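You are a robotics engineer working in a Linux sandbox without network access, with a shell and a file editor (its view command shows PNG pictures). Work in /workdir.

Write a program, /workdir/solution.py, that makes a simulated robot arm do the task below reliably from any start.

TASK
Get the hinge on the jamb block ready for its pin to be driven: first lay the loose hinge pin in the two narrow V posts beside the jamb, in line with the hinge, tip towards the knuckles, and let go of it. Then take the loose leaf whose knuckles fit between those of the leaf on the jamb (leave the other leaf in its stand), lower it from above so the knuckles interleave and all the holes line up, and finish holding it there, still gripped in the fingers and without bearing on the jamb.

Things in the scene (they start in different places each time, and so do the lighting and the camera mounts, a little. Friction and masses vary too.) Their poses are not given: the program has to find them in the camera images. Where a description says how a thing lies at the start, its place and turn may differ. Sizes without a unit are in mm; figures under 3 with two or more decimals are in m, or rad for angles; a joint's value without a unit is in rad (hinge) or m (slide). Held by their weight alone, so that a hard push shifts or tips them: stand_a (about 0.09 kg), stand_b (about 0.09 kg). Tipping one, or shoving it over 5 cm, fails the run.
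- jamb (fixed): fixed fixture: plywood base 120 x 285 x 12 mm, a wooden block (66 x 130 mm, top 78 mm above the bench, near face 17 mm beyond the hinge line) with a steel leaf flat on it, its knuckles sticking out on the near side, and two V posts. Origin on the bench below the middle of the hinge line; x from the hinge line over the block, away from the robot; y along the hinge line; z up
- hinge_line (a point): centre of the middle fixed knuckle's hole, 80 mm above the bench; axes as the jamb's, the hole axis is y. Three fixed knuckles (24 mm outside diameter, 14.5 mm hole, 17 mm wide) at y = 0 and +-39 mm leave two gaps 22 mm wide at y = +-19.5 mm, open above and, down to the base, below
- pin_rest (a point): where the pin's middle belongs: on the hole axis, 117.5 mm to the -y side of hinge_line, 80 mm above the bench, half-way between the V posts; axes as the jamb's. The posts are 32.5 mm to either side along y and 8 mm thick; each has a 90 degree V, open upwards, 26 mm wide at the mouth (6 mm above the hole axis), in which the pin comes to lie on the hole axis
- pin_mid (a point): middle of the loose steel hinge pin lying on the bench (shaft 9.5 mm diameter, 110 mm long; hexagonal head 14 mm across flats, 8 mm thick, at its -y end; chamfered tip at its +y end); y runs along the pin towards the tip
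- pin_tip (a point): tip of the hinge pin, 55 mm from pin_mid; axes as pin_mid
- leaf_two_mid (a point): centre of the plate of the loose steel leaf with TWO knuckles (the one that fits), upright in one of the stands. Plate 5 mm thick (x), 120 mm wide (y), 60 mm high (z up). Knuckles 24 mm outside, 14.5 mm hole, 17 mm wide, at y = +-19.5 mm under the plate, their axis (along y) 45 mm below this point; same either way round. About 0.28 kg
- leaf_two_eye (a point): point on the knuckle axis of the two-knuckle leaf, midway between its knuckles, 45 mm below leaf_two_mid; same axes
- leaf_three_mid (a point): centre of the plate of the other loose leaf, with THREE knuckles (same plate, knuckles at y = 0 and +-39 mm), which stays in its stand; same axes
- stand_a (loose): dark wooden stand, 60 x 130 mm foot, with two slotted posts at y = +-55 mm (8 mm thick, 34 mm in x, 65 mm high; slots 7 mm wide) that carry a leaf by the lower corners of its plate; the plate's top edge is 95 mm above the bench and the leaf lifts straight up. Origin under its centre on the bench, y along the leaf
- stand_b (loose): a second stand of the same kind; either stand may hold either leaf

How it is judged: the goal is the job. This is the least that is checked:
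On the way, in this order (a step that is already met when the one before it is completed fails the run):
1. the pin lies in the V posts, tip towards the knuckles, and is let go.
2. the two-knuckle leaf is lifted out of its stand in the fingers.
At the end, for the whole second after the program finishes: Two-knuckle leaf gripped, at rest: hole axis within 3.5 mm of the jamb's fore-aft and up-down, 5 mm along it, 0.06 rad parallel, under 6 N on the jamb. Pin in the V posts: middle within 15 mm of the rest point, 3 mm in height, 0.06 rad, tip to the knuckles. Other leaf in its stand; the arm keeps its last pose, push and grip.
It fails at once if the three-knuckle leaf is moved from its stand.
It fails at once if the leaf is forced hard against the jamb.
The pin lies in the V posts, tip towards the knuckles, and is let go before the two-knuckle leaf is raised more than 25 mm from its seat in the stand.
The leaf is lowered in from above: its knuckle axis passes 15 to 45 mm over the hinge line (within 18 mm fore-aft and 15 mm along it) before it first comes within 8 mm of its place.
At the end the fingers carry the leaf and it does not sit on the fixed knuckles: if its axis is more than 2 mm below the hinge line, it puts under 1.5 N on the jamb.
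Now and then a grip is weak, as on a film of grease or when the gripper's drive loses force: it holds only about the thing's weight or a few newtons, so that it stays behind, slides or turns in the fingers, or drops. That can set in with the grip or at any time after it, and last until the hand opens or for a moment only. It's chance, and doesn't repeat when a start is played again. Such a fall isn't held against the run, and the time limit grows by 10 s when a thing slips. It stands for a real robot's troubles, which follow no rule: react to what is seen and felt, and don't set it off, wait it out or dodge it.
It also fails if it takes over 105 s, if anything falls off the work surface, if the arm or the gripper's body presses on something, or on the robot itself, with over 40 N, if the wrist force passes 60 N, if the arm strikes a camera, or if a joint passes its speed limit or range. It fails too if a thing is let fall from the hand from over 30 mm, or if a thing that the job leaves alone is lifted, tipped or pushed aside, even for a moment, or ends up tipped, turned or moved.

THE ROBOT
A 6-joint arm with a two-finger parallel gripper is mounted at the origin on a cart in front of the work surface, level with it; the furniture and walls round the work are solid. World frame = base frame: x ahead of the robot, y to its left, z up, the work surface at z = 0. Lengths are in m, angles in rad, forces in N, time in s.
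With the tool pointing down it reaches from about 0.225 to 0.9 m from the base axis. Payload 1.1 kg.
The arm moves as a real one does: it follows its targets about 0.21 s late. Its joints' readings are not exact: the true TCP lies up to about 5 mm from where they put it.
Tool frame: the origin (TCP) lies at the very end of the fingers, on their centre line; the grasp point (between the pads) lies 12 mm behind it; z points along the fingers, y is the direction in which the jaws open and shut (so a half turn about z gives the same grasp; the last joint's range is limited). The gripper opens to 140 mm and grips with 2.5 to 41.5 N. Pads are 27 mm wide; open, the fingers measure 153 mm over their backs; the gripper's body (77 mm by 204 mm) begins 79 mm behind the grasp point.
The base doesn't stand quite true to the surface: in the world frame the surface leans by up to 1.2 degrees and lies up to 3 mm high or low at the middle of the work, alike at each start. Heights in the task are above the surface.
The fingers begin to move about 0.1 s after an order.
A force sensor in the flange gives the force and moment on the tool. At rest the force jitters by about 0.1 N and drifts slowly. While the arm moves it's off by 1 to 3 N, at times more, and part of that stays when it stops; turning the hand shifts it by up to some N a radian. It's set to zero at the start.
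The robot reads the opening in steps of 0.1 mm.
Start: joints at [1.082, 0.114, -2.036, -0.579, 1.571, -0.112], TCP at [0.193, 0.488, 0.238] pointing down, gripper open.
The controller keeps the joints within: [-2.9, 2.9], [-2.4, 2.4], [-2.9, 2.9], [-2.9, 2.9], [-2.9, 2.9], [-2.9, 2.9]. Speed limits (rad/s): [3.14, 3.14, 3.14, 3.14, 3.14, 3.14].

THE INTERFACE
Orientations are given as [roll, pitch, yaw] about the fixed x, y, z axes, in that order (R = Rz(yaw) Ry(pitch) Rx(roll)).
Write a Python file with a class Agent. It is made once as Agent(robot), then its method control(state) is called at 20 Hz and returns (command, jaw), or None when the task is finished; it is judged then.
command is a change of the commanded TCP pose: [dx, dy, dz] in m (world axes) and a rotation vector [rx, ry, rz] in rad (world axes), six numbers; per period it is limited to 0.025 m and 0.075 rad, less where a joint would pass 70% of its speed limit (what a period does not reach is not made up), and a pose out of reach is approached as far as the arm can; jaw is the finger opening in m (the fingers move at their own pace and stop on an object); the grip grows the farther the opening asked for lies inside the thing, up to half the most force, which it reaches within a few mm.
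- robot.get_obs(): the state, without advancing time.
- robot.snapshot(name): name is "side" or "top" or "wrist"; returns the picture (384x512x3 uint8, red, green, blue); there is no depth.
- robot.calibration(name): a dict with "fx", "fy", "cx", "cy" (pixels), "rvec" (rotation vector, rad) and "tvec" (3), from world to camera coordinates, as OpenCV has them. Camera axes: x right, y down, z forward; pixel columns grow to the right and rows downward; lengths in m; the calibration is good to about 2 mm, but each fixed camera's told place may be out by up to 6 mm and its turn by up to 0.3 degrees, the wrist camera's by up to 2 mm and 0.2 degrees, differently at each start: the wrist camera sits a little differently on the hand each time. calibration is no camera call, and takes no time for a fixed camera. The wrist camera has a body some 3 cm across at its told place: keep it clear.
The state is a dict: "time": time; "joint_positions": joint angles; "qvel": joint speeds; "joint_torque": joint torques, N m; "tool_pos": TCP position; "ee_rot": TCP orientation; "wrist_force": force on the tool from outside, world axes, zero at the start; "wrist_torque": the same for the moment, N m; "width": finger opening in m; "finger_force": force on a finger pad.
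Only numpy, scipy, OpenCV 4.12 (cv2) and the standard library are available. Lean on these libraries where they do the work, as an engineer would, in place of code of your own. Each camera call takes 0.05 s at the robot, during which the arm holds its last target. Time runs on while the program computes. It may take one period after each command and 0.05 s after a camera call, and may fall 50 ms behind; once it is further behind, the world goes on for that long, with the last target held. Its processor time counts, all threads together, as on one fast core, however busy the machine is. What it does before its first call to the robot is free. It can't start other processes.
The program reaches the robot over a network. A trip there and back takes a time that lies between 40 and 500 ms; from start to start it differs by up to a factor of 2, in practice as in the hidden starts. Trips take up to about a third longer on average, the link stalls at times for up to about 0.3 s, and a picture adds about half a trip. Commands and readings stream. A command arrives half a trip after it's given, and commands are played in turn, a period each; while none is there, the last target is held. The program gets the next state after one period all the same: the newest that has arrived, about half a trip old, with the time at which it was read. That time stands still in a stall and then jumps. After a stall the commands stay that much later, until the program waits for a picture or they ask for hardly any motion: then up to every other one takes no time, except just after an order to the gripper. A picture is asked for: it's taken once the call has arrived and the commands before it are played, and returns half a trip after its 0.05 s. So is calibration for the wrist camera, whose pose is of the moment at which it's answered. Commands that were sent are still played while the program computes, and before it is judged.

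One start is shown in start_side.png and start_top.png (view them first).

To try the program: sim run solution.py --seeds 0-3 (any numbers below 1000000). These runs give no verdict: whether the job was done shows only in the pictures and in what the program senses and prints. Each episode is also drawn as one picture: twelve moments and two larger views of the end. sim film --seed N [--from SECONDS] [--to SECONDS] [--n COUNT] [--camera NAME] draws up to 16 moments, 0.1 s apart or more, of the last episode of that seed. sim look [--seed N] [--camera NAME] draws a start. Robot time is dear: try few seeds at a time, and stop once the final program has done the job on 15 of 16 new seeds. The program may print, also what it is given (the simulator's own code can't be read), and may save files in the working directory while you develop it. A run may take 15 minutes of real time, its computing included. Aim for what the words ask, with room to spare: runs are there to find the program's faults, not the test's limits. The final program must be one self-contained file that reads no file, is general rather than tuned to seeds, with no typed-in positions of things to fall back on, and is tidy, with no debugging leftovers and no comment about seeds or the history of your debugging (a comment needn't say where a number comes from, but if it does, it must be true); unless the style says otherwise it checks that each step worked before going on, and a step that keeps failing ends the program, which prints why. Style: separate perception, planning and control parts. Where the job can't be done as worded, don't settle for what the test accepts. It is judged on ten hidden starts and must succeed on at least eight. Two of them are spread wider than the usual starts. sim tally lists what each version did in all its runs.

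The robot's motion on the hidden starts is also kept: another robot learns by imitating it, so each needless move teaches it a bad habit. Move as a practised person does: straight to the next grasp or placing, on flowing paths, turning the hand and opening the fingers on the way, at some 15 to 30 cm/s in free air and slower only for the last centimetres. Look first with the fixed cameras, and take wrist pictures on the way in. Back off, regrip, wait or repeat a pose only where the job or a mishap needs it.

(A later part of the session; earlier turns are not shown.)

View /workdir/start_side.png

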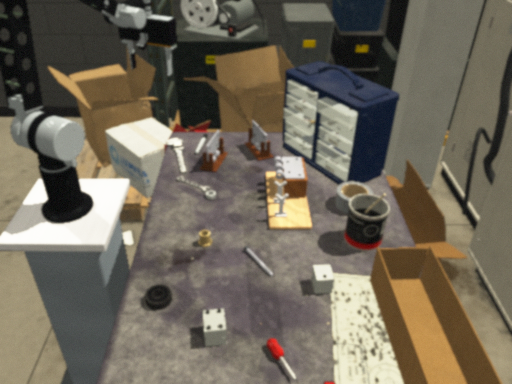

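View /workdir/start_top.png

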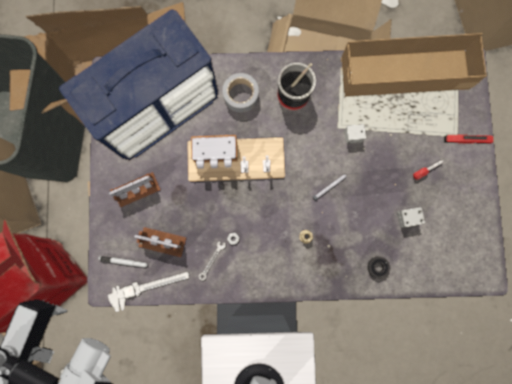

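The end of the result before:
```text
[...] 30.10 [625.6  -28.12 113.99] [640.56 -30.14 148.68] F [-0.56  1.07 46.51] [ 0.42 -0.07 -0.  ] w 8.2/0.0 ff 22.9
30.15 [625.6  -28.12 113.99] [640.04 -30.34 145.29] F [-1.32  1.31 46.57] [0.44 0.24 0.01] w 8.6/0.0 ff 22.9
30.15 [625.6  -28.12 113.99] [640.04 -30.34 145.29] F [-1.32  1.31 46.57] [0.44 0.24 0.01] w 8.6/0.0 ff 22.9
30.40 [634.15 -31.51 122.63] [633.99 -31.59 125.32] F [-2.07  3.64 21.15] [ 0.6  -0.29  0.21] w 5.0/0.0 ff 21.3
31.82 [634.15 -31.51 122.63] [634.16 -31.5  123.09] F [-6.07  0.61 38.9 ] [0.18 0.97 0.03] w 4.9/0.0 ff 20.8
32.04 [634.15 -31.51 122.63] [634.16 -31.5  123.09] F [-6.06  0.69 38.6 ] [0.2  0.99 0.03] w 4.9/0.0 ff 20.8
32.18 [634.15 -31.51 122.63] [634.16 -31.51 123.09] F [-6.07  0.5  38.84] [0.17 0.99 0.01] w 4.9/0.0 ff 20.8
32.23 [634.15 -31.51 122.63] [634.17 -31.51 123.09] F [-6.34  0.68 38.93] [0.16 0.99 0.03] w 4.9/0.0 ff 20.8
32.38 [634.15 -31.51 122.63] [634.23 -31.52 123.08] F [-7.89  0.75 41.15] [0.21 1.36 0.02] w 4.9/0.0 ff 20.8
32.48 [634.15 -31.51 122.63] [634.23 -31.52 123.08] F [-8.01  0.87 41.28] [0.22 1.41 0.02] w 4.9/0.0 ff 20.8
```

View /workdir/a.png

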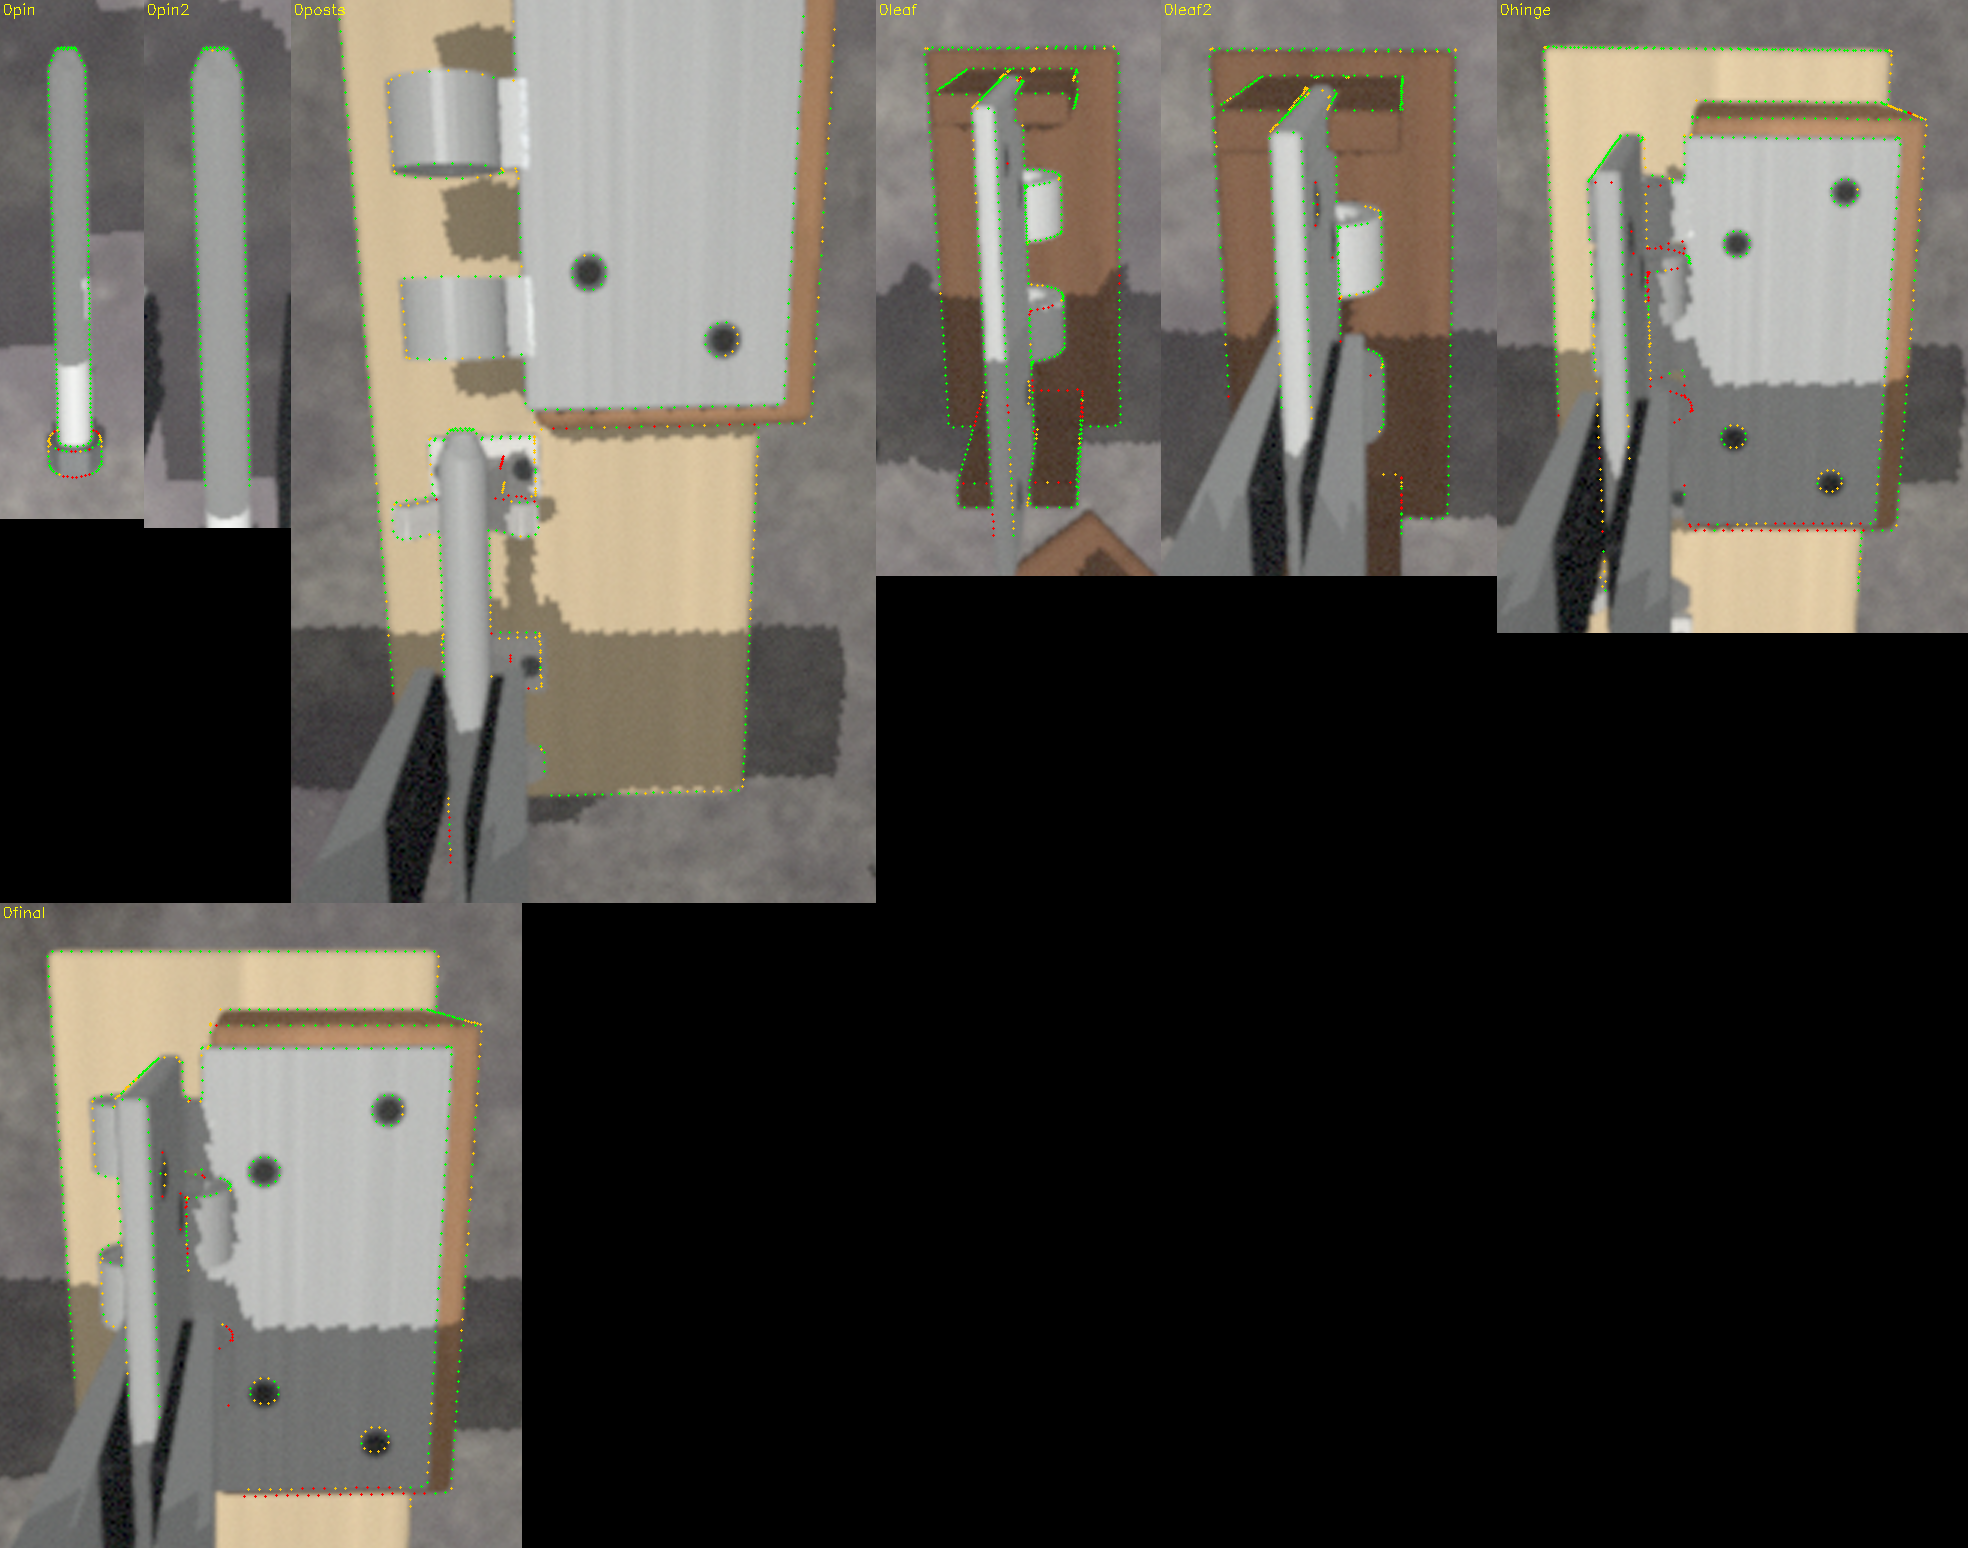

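```bash
cd /workdir; sim film --seed 0 --from 25.4 --to 28.6 --n 16 --camera wrist;  sim film --seed 0 --from 25.4 --to 28.6 --n 16 --camera side
```

```text
picture: /workdir/pics/part_0_0.png
picture: /workdir/pics/part_1_0.png
```

View /workdir/pics/part_0_0.png

```bash
cd /workdir; python3 lg.py 0 25.6 28.4 1;  python3 lg.py 0 14.5 21 2
```

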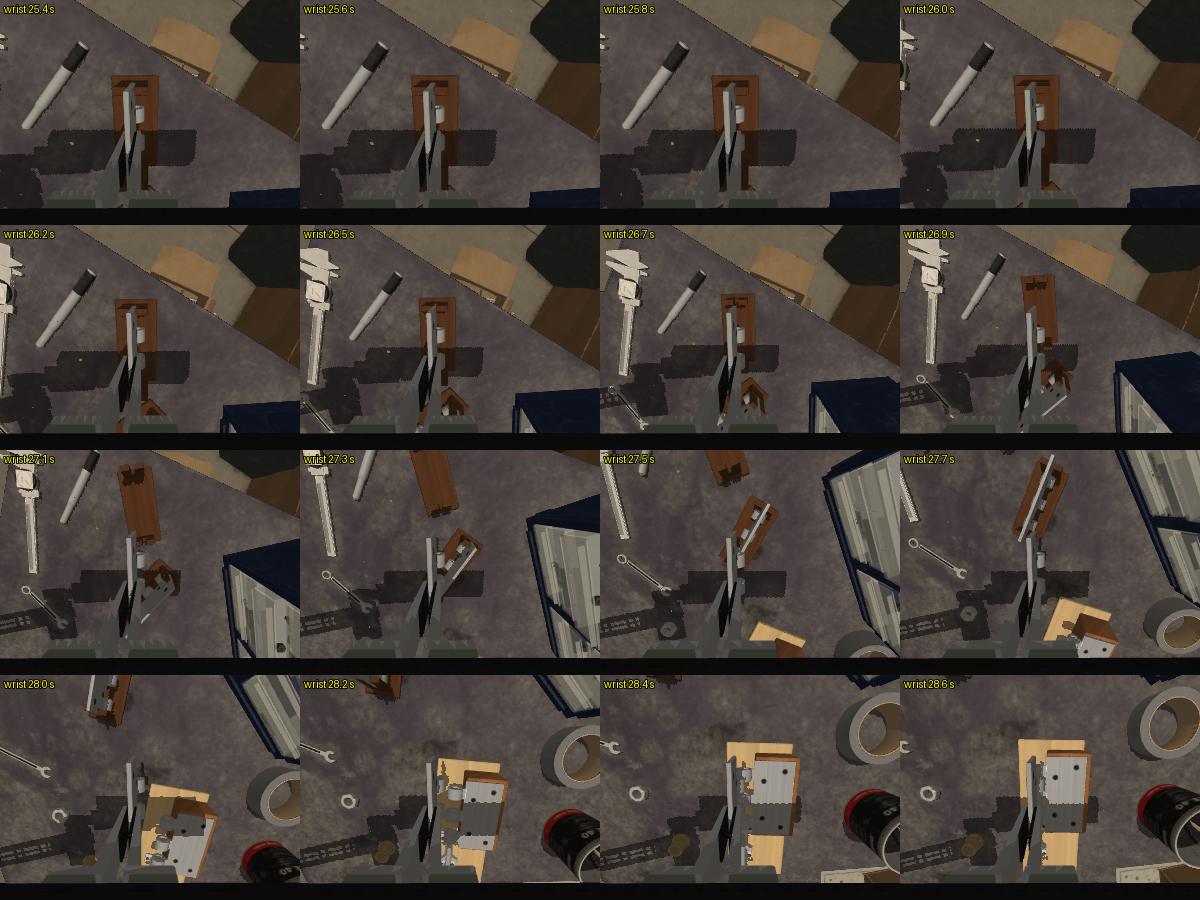

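```text
[0.63, 5.66, 7.58, 17.27, 21.96, 22.73, 25.29, 28.96, 30.87, 31.44, 31.82]
25.60 [482.68 390.32  91.71] [482.68 390.31  59.68] F [-7.37 -1.52  2.76] [0.08 0.15 0.01] w 4.9/0.0 ff 20.7
25.65 [482.68 390.32  99.71] [482.67 390.32  59.68] F [-7.23 -1.41  2.78] [ 0.07  0.14 -0.  ] w 4.9/0.0 ff 20.7
25.68 [482.68 390.32 107.71] [482.66 390.3   59.66] F [-7.2  -1.25  2.62] [ 0.08  0.1  -0.01] w 4.9/0.0 ff 20.8
25.73 [482.68 390.32 115.71] [482.64 390.29  59.64] F [-7.07 -1.52  3.08] [0.05 0.1  0.  ] w 4.9/0.0 ff 20.8
25.78 [482.68 390.32 123.71] [482.58 390.23  59.65] F [-6.83 -1.17  2.35] [ 0.08  0.08 -0.  ] w 4.9/0.0 ff 20.8
25.78 [482.68 390.32 131.71] [482.58 390.23  59.65] F [-6.83 -1.17  2.35] [ 0.08  0.08 -0.  ] w 4.9/0.0 ff 20.8
25.78 [482.7  390.26 139.67] [482.58 390.23  59.65] F [-6.83 -1.17  2.35] [ 0.08  0.08 -0.  ] w 4.9/0.0 ff 20.8
25.98 [482.86 389.77 147.38] [479.8  388.4   65.82] F [-7.95 -1.58 -2.59] [-0.05  0.23  0.01] w 4.9/0.0 ff 20.8
26.02 [483.41 388.17 154.41] [479.82 388.43  70.17] F [-8.35 -2.09 -3.1 ] [-0.09  0.32 -0.  ] w 4.9/0.0 ff 20.8
26.06 [484.6  384.67 160.29] [480.14 388.63  74.24] F [-8.69 -2.76 -2.47] [-0.14  0.34  0.01] w 4.9/0.0 ff 20.8
26.11 [486.63 378.7  164.69] [481.04 389.22  80.28] F [-7.12 -2.44 -3.43] [-0.05  0.2  -0.  ] w 4.9/0.0 ff 20.7
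26.18 [489.54 370.15 167.53] [481.97 389.83  86.59] F [-8.02 -2.04 -3.28] [-0.06  0.26 -0.01] w 4.9/0.0 ff 20.8
26.23 [493.21 359.37 169.02] [481.84 389.75  89.58] F [-7.84 -1.97 -4.24] [-0.08  0.24 -0.  ] w 4.9/0.0 ff 20.8
26.27 [497.39 347.05 169.59] [481.57 389.58  91.88] F [-8.01 -1.82 -4.85] [-0.07  0.27  0.01] w 4.9/0.0 ff 20.8
26.32 [501.84 333.99 169.71] [481.33 389.41  96.51] F [-8.18 -2.41 -4.48] [-0.09  0.3   0.01] w 4.9/0.0 ff 20.8
26.39 [506.35 320.73 169.71] [481.64 389.62 106.23] F [-7.3  -3.06 -3.52] [-0.08  0.29  0.01] w 4.9/0.0 ff 20.7
26.44 [510.85 307.48 169.71] [481.95 389.83 113.69] F [-7.37 -2.52 -3.72] [-0.06  0.24  0.01] w 4.9/0.0 ff 20.7
26.48 [515.36 294.23 169.71] [482.11 389.92 118.82] F [-7.98 -2.25 -3.59] [-0.06  0.27  0.  ] w 4.9/0.0 ff 20.7
26.52 [519.87 280.97 169.71] [482.23 389.97 126.54] F [-7.67 -0.75 -4.29] [-0.03  0.27  0.  ] w 4.9/0.0 ff 20.8
26.57 [524.38 267.72 169.71] [482.44 389.71 134.22] F [-7.76 -1.96 -3.36] [-0.04  0.3  -0.  ] w 4.9/0.0 ff 20.7
26.62 [528.89 254.46 169.71] [482.85 388.83 141.65] F [-8.74 -1.04 -3.42] [-0.    0.29  0.  ] w 4.9/0.0 ff 20.7
26.68 [533.4  241.21 169.71] [483.61 386.92 148.51] F [-8.38 -0.27 -3.17] [0.01 0.31 0.01] w 4.9/0.0 ff 20.7
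26.73 [537.9  227.95 169.71] [485.2  382.71 155.39] F [-8.15 -1.52 -3.18] [ 0.04  0.29 -0.  ] w 4.9/0.0 ff 20.7
26.78 [542.41 214.7  169.71] [487.57 377.17 160.33] F [-8.69 -1.32 -3.01] [0.04 0.31 0.01] w 4.9/0.0 ff 20.7
26.84 [546.92 201.45 169.71] [491.33 368.24 164.65] F [-9.75 -0.53 -2.57] [0.04 0.29 0.01] w 4.9/0.0 ff 20.7
26.89 [551.43 188.19 169.71] [494.76 358.47 166.8 ] F [-7.71  0.72 -3.48] [ 0.04  0.27 -0.  ] w 4.9/0.0 ff 20.7
26.92 [555.94 174.94 169.71] [496.54 353.06 167.46] F [-7.63 -0.18 -3.62] [0.02 0.28 0.  ] w 4.9/0.0 ff 20.7
26.92 [560.44 161.68 169.71] [496.54 353.06 167.46] F [-7.63 -0.18 -3.62] [0.02 0.28 0.  ] w 4.9/0.0 ff 20.7
26.92 [564.95 148.43 169.71] [496.54 353.06 167.46] F [-7.63 -0.18 -3.62] [0.02 0.28 0.  ] w 4.9/0.0 ff 20.7
26.92 [569.46 135.17 169.71] [496.54 353.06 167.46] F [-7.63 -0.18 -3.62] [0.02 0.28 0.  ] w 4.9/0.0 ff 20.7
27.13 [573.97 121.92 169.71] [514.25 299.45 169.37] F [-6.34 -0.63 -2.77] [-0.03  0.24 -0.01] w 4.9/0.0 ff 20.7
27.15 [578.48 108.67 169.71] [515.66 295.1  169.38] F [-6.01 -1.48 -3.12] [-0.03  0.23  0.01] w 4.9/0.0 ff 20.7
27.20 [582.99  95.41 169.71] [519.98 281.99 169.38] F [-7.56 -0.92 -2.95] [-0.03  0.23 -0.01] w 4.9/0.0 ff 20.7
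27.25 [587.49  82.16 169.71] [524.46 268.85 169.46] F [-6.3  -1.18 -4.31] [-0.02  0.22 -0.01] w 4.9/0.0 ff 20.7
27.34 [592.    68.9  169.71] [532.69 244.69 169.56] F [-5.85  0.97 -3.38] [0.01 0.2  0.  ] w 4.9/0.0 ff 20.7
27.39 [596.51  55.65 169.71] [537.17 231.48 169.58] F [-6.16  0.3  -4.1 ] [-0.01  0.18 -0.01] w 4.9/0.0 ff 20.7
27.44 [601.02  42.39 169.71] [541.73 218.28 169.65] F [-5.6  -0.49 -3.3 ] [-0.01  0.19  0.  ] w 4.9/0.0 ff 20.7
27.49 [605.53  29.14 169.71] [546.36 205.09 169.75] F [-5.19  0.97 -2.33] [0.   0.17 0.01] w 4.9/0.0 ff 20.7
27.54 [609.96  16.11 169.57] [551.05 191.9  169.89] F [-4.19  0.35 -3.4 ] [0.02 0.16 0.  ] w 4.9/0.0 ff 20.7
27.59 [614.11   3.9  168.94] [555.31 178.6  169.76] F [-5.02  1.47 -2.86] [0.02 0.15 0.  ] w 4.9/0.0 ff 20.7
27.59 [617.71  -6.68 167.35] [555.31 178.6  169.76] F [-5.02  1.47 -2.86] [0.02 0.15 0.  ] w 4.9/0.0 ff 20.7
27.62 [620.52 -14.95 164.56] [557.87 169.69 169.64] F [-5.3  -0.05 -2.76] [-0.02  0.18  0.01] w 4.9/0.0 ff 20.7
27.68 [622.45 -20.6  160.82] [562.   156.41 169.71] F [-5.38  0.6  -4.4 ] [-0.02  0.16  0.  ] w 4.9/0.0 ff 20.7
27.79 [623.54 -23.82 156.7 ] [572.52 125.56 170.1 ] F [-4.02  1.26 -2.76] [0.01 0.15 0.01] w 4.9/0.0 ff 20.7
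27.82 [624.02 -25.22 152.96] [574.77 118.94 170.11] F [-3.31  1.19 -3.3 ] [ 0.02  0.11 -0.  ] w 4.9/0.0 ff 20.7
27.85 [624.14 -25.6  150.17] [577.76 110.12 170.13] F [-5.1  -0.1  -2.73] [0.01 0.15 0.01] w 4.9/0.0 ff 20.7
27.90 [624.16 -25.63 148.58] [582.22  96.88 170.11] F [-2.53 -0.63 -3.61] [ 0.   0.1 -0. ] w 4.9/0.0 ff 20.7
27.98 [624.16 -25.63 147.95] [589.68  74.82 170.09] F [-2.91  0.33 -3.59] [0.01 0.12 0.  ] w 4.9/0.0 ff 20.7
28.03 [624.16 -25.63 147.81] [594.15  61.58 170.07] F [-2.7   0.97 -2.38] [0.02 0.1  0.  ] w 4.9/0.0 ff 20.7
28.07 [624.16 -25.63 147.81] [597.13  52.78 170.06] F [-2.5   0.62 -2.32] [ 0.02  0.06 -0.01] w 4.9/0.0 ff 20.7
28.12 [624.16 -25.63 147.81] [601.6   39.68 170.02] F [-2.96  0.79 -3.05] [0.   0.09 0.  ] w 4.9/0.0 ff 20.7
28.18 [624.16 -25.63 147.81] [606.65  24.88 169.69] F [-2.18  0.4  -3.66] [-0.05  0.05  0.  ] w 4.9/0.0 ff 20.7
28.23 [624.16 -25.63 147.81] [610.68  13.07 168.92] F [-2.56  0.21 -2.75] [-0.08  0.03  0.02] w 4.9/0.0 ff 20.7
28.27 [624.16 -25.63 147.81] [613.66   4.22 167.77] F [-2.98 -0.2  -3.2 ] [-0.1  -0.   -0.01] w 4.9/0.0 ff 20.7
28.31 [630.91 -25.31 157.78] [615.95  -3.45 165.9 ] F [-2.11 -0.24 -2.66] [-0.11  0.01  0.  ] w 4.9/0.0 ff 20.7
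[0.63, 5.66, 7.58, 17.27, 21.96, 22.73, 25.29, 28.96, 30.87, 31.44, 31.82]
14.63 [ 506.2  -198.52  120.  ] [ 471.68 -219.46  120.32] F [  1.82 -16.98  -1.32] [-0.59 -0.07 -0.16] w 8.9/0.0 ff 20.7
14.73 [ 512.01 -195.05  120.  ] [ 477.26 -216.09  120.92] F [  2.43 -16.53  -0.61] [-0.58 -0.09 -0.16] w 8.9/0.0 ff 20.7
14.80 [ 517.83 -191.59  120.  ] [ 481.02 -213.8   121.02] F [  3.08 -15.99  -0.19] [-0.57 -0.12 -0.16] w 8.9/0.0 ff 20.7
14.89 [ 523.64 -188.13  120.  ] [ 486.27 -210.62  121.08] F [  3.66 -15.68  -1.2 ] [-0.54 -0.15 -0.15] w 8.9/0.0 ff 20.7
15.02 [ 529.45 -184.67  120.  ] [ 493.52 -206.32  121.12] F [  4.53 -14.94  -1.73] [-0.5  -0.18 -0.14] w 8.9/0.0 ff 20.7
15.12 [ 535.27 -181.21  120.  ] [ 499.81 -202.58  121.14] F [  4.67 -12.8   -0.82] [-0.45 -0.18 -0.12] w 8.9/0.0 ff 20.7
15.23 [ 541.08 -177.74  120.  ] [ 506.12 -198.84  121.16] F [  6.61 -11.85  -1.35] [-0.42 -0.22 -0.11] w 8.9/0.0 ff 20.7
15.33 [ 546.89 -174.28  120.  ] [ 511.92 -195.41  121.16] F [  5.7  -10.73  -1.74] [-0.39 -0.21 -0.11] w 8.9/0.0 ff 20.7
15.40 [ 552.71 -170.82  120.  ] [ 515.79 -193.12  121.17] F [  6.58 -10.67  -0.49] [-0.38 -0.21 -0.13] w 8.9/0.0 ff 20.7
15.54 [ 558.52 -167.36  120.  ] [ 524.03 -188.25  121.18] F [ 6.39 -9.69 -0.93] [-0.34 -0.23 -0.11] w 8.9/0.0 ff 20.7
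15.64 [ 564.33 -163.89  120.  ] [ 529.84 -184.82  121.19] F [ 8.12 -8.33 -1.35] [-0.27 -0.28 -0.09] w 8.9/0.0 ff 20.7
15.74 [ 570.15 -160.43  120.  ] [ 535.66 -181.38  121.2 ] F [ 7.4  -6.86 -0.35] [-0.24 -0.22 -0.08] w 8.9/0.0 ff 20.7
15.82 [ 575.96 -156.97  120.  ] [ 540.01 -178.81  121.19] F [ 6.39 -6.16 -0.78] [-0.2  -0.24 -0.09] w 8.9/0.0 ff 20.7
15.89 [ 581.77 -153.51  120.  ] [ 544.37 -176.24  121.21] F [ 6.54 -5.24 -1.31] [-0.17 -0.2  -0.05] w 8.9/0.0 ff 20.7
16.03 [ 587.59 -150.05  120.  ] [ 552.6  -171.39  121.22] F [ 6.29 -4.21 -0.62] [-0.14 -0.2  -0.06] w 8.9/0.0 ff 20.7
16.12 [ 593.16 -146.73  119.68] [ 557.91 -168.25  121.21] F [ 5.06 -3.19 -1.3 ] [-0.13 -0.15 -0.04] w 8.9/0.0 ff 20.7
16.23 [ 597.42 -144.19  118.54] [ 564.22 -164.52  121.23] F [ 4.03 -2.5  -1.06] [-0.05 -0.13 -0.03] w 8.9/0.0 ff 20.7
16.32 [ 599.53 -142.93  117.16] [ 569.07 -161.65  121.23] F [ 3.44 -1.69 -0.64] [-0.06 -0.11 -0.02] w 8.9/0.0 ff 20.7
16.40 [ 600.   -142.65  116.43] [ 573.91 -158.77  121.23] F [ 1.68 -2.05 -0.7 ] [-0.04 -0.1  -0.01] w 8.9/0.0 ff 20.7
16.52 [ 600.02 -142.64  116.36] [ 581.19 -154.48  121.25] F [ 1.38 -0.24 -0.59] [-0.02 -0.05 -0.02] w 8.9/0.0 ff 20.7
16.64 [ 600.02 -142.64  116.36] [ 587.82 -150.58  121.06] F [ 0.43  0.34 -0.7 ] [ 0.03 -0.02 -0.01] w 8.9/0.0 ff 20.7
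16.73 [ 600.02 -142.64  116.36] [ 592.32 -147.92  120.48] F [-0.01  0.8  -0.31] [ 0.   -0.02  0.01] w 8.9/0.0 ff 20.7
17.49 [ 599.29 -142.94  115.46] [ 599.62 -142.57  116.02] F [-1.61 -0.54 -0.99] [-0.01  0.05  0.02] w 8.9/0.0 ff 20.7
17.59 [ 598.7  -143.29  110.56] [ 599.73 -142.55  116.02] F [-1.68 -0.24 -1.24] [-0.    0.06  0.02] w 8.9/0.0 ff 20.7
17.61 [ 597.46 -144.03  100.15] [ 599.76 -142.56  116.04] F [-1.89 -0.14 -1.19] [-0.    0.06  0.01] w 8.9/0.0 ff 20.7
17.71 [ 596.2  -144.77   88.35] [ 599.81 -142.54  116.04] F [-1.97 -0.52 -1.35] [-0.01  0.07  0.01] w 8.9/0.0 ff 20.7
17.87 [ 595.57 -145.15   79.86] [ 599.91 -142.53  115.95] F [-1.84 -0.31 -1.17] [-0.    0.09  0.02] w 8.9/0.0 ff 20.7
17.98 [ 595.45 -145.22   75.02] [ 600.42 -142.27  114.79] F [-1.9   0.1  -0.09] [-0.01  0.05  0.  ] w 8.9/0.0 ff 20.7
18.09 [ 595.45 -145.22   72.61] [ 600.57 -142.41  109.12] F [-1.77  0.17  0.46] [0.02 0.03 0.  ] w 8.9/0.0 ff 20.7
18.19 [ 595.45 -145.22   71.89] [ 598.75 -143.12   99.41] F [-2.42 -0.96 -1.13] [-0.02  0.06 -0.  ] w 8.9/0.0 ff 20.7
18.28 [ 595.45 -145.22   71.85] [ 597.2  -143.75   91.33] F [-0.57  0.13 -0.86] [0.01 0.04 0.  ] w 8.9/30.0 ff 20.7
18.38 [ 595.45 -145.22   71.85] [ 596.62 -144.39   84.81] F [-1.28  0.65  0.4 ] [0.01 0.05 0.02] w 8.9/30.0 ff 20.7
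18.44 [ 595.45 -145.22   71.85] [ 596.28 -144.67   80.69] F [-1.84  0.46 -0.01] [-0.    0.05  0.02] w 8.9/30.0 ff 20.7
18.52 [ 595.45 -145.22   72.  ] [ 596.02 -144.8    77.05] F [-1.67  0.14 -0.33] [-0.01  0.05  0.01] w 8.9/30.0 ff 20.7
18.69 [ 595.45 -145.22   74.46] [ 595.88 -144.85   73.7 ] F [-11.4    3.14  12.02] [0.67 2.04 0.11] w 8.9/30.0 ff 20.8
18.77 [ 595.45 -145.22   82.46] [ 596.05 -144.84   73.39] F [-2.58  0.73  0.16] [0.02 0.13 0.  ] w 12.5/30.0 ff 0.0
18.84 [ 595.45 -145.22   96.  ] [ 596.16 -144.91   72.54] F [-1.82  0.58  0.12] [-0.02  0.05  0.01] w 24.6/30.0 ff 0.0
18.94 [ 595.37 -144.83  111.62] [ 595.98 -144.91   71.79] F [-0.94 -0.17  0.32] [-0.01  0.02  0.  ] w 29.4/30.0 ff 0.0
19.07 [ 594.44 -140.16  124.9 ] [ 595.99 -144.92   71.69] F [-1.03 -0.11  0.2 ] [-0.02  0.03  0.01] w 30.0/60.0 ff 0.0
19.17 [ 591.59 -125.87  132.58] [ 595.87 -144.89   71.88] F [-0.89  0.1   0.14] [-0.02  0.03 -0.01] w 30.0/60.0 ff 0.0
19.29 [ 586.9  -102.34  134.86] [ 594.73 -144.5    76.26] F [-2.14  0.26 -1.23] [-0.02  0.04 -0.01] w 30.0/60.0 ff 0.0
19.39 [581.47 -75.11 135.  ] [ 595.19 -144.66   86.4 ] F [-1.54  0.33 -0.95] [-0.02  0.05  0.01] w 30.0/60.0 ff 0.0
19.43 [576.   -47.65 135.  ] [ 595.51 -144.78   91.94] F [-1.68  0.72 -0.52] [-0.02  0.03  0.01] w 30.0/60.0 ff 0.0
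19.57 [570.53 -20.19 135.  ] [ 595.79 -143.83  112.06] F [-0.92 -0.37  0.3 ] [-0.04  0.05  0.  ] w 34.7/60.0 ff 0.0
19.69 [565.06   7.27 135.  ] [ 594.95 -134.55  125.58] F [-1.43 -1.38 -0.15] [-0.09  0.04  0.01] w 55.2/60.0 ff 0.0
19.75 [559.59  34.73 135.  ] [ 593.49 -125.53  129.83] F [-2.24 -0.99  0.58] [-0.07  0.06  0.  ] w 58.6/60.0 ff 0.0
19.85 [554.11  62.19 135.  ] [ 588.78 -104.08  132.93] F [-2.51 -1.21 -0.58] [-0.06  0.05  0.01] w 59.8/60.0 ff 0.0
19.98 [548.64  89.65 135.  ] [581.73 -70.29 134.22] F [-1.95 -0.88  0.19] [-0.02  0.07  0.01] w 60.0/60.0 ff 0.0
20.09 [543.17 117.11 135.  ] [576.04 -41.29 134.69] F [-1.87 -0.79 -0.36] [-0.02  0.07  0.02] w 60.0/60.0 ff 0.0
20.19 [537.7  144.57 135.  ] [570.69 -14.61 134.85] F [-3.04 -0.16  0.76] [-0.01  0.07  0.01] w 60.0/60.0 ff 0.0
20.26 [532.23 172.03 135.  ] [567.18   2.91 134.88] F [-2.91 -0.45  0.25] [-0.03  0.11  0.  ] w 60.0/60.0 ff 0.0
20.39 [526.75 199.49 135.  ] [560.03  38.62 134.91] F [-3.38  0.64  0.68] [0.01 0.12 0.02] w 60.0/60.0 ff 0.0
20.47 [521.28 226.95 135.  ] [555.95  58.99 134.91] F [-4.06 -0.49  0.18] [-0.02  0.08  0.  ] w 60.0/60.0 ff 0.0
20.59 [515.81 254.41 135.  ] [549.13  93.11 134.92] F [-3.43 -0.49 -0.9 ] [-0.01  0.15  0.01] w 60.0/60.0 ff 0.0
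20.69 [510.34 281.87 135.  ] [543.61 120.46 134.96] F [-3.55 -0.29 -0.84] [-0.02  0.15  0.01] w 60.0/60.0 ff 0.0
20.78 [504.86 309.33 135.  ] [537.84 145.44 135.  ] F [-6.6  -1.5   0.03] [-0.02  0.19  0.02] w 60.0/60.0 ff 0.0
20.86 [499.39 336.79 135.  ] [533.62 165.92 135.11] F [-5.1  -1.28  0.04] [-0.04  0.18  0.01] w 60.0/60.0 ff 0.0
20.94 [494.13 363.2  134.4 ] [529.42 188.79 135.39] F [-6.03 -1.9  -0.11] [-0.01  0.17  0.02] w 60.0/60.0 ff 0.0
```

```bash
cd /workdir; cat > cal4.py <<'E'
exec(open('dev2.py').read())
import sys
names='bx0 bx1 by0 by1 kx0 kx1 ky kz px0 px1 py pz h1x h1y h2x h2y hr kr kw sw at fx fy fz al apex'.split()
g0=[-34,86,-202.5,82.5,17,83,65,78,15,75,60,82.5,30,30,60,45,3.9,12,8.5,6.5,3.2,16,9,17,14,73.3]
gs=np.array([2,2,2,2,2,2,2,.01,1,1,1,.01,1,1,1,1,1,1,1,2,2,2,2,2,2,2])
def jamb(g,arg=None):
    bx0,bx1,by0,by1,kx0,kx1,ky,kz,px0,px1,py,pz,h1x,h1y,h2x,h2y,hr,kr,kw,sw,at,fx,fy,fz,al,a=g
    parts=[(box((bx0,bx1),(by0,by1),(0,12)),PLYWOOD),(box((kx0,kx1),(-ky,ky),(12,kz)),WOOD),(box((px0,px1),(-py,py),(77.5,pz)),STEEL)]
    for y in (-39,0,39):
        parts+=[(prism(circle(kr,(0,80)),(y-kw,y+kw)),STEEL),(box((10,18),(y-kw,y+kw),(77.5,pz)),STEEL)]
    for x,y in ((h1x,h1y),(h1x,-h1y),(h2x,h2y),(h2x,-h2y)):
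        parts.append((np.array([(*c,z) for c in circle(hr,(x,y),12) for z in (pz-1,pz+.2)]),BLACK))
    for y in (-150,-85):
        parts+=[(box((-fx,fx),(y-fy,y+fy),(12,fz)),STEEL),(box((-sw,sw),(y-4,y+4),(12,a-2)),STEEL)]
        for s in (1,-1):
            parts.append((prism([(0,a),(s*al,a+al),(s*(al+at),a+al-at),(s*at,a-at)],(y-4,y+4)),STEEL))
    return parts
obs=[]
d=pickle.load(open('data/scout.pkl','rb'));P={(p['name'],p['cam']):p for p in d['pics']};M=pickle.load(open('data/M.pkl','rb'))
for n in ['jambhi','jamb','posts','jamb-']:
    p=P[n,'wrist'];v=WristView(p['im'],p['cal'],M,toolpose(p['obs']),p['obs']['width'])
    b,q=measure_jamb(v,Body(JAMB,from_euler((.6235,-.024,-.004),np.radians([.6,1.05,-13.6]))),[],.009)
    obs.append(dict(view=v,pose=b.pose,k=len(obs),others=v.hand,im=p['im'],name=n))
for s in sys.argv[1].split(','):
  d=pickle.load(open(f'data/s{s}.pkl','rb'))
  for n in d['notes']:
    if n['cam'] is None or 'jamb' not in n or n['tool'] is None: continue
    p=d['pics'][n['pic']];v=WristView(p['im'],d['wrist'],inv(n['tool'])@n['cam'],n['tool'],p['obs']['width'])
    obs.append(dict(view=v,pose=n['jamb'],k=len(obs),others=v.hand+[Body(m,n[k]) for k,m in dict(pin=PIN,leaf=LEAF_TWO).items() if k in n],im=p['im'],name=s+n['name']))
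g,D=calibrate(jamb,g0,gs,obs,len(obs),np.array([.01,.01,.01,.03,.03,.03]),(3,2,1.5))
print({a:round(float(b),2) for a,b in zip(names,g)});ims=[]
for o,dd in zip(obs,D):
    T=o['pose']@frame(*dd.reshape(2,3));print(o['name'],show(T@HINGE_LINE),show(o['pose']@HINGE_LINE))
    ims.append(draw(o['view'],o['im'],[Body(Model(jamb(g)),T)],o['others']))
tile(ims[1:5])
E
python3 cal4.py 0
```

View /workdir/a.png

```text
Traceback (most recent call last):
  File "/workdir/cal4.py", line 30, in <module>
    g,D=calibrate(jamb,g0,gs,obs,len(obs),np.array([.01,.01,.01,.03,.03,.03]),(3,2,1.5))
        ~~~~~~~~~^^^^^^^^^^^^^^^^^^^^^^^^^^^^^^^^^^^^^^^^^^^^^^^^^^^^^^^^^^^^^^^^^^^^^^^
  File "<string>", line 56, in calibrate
NameError: name 'least_squares' is not defined
```

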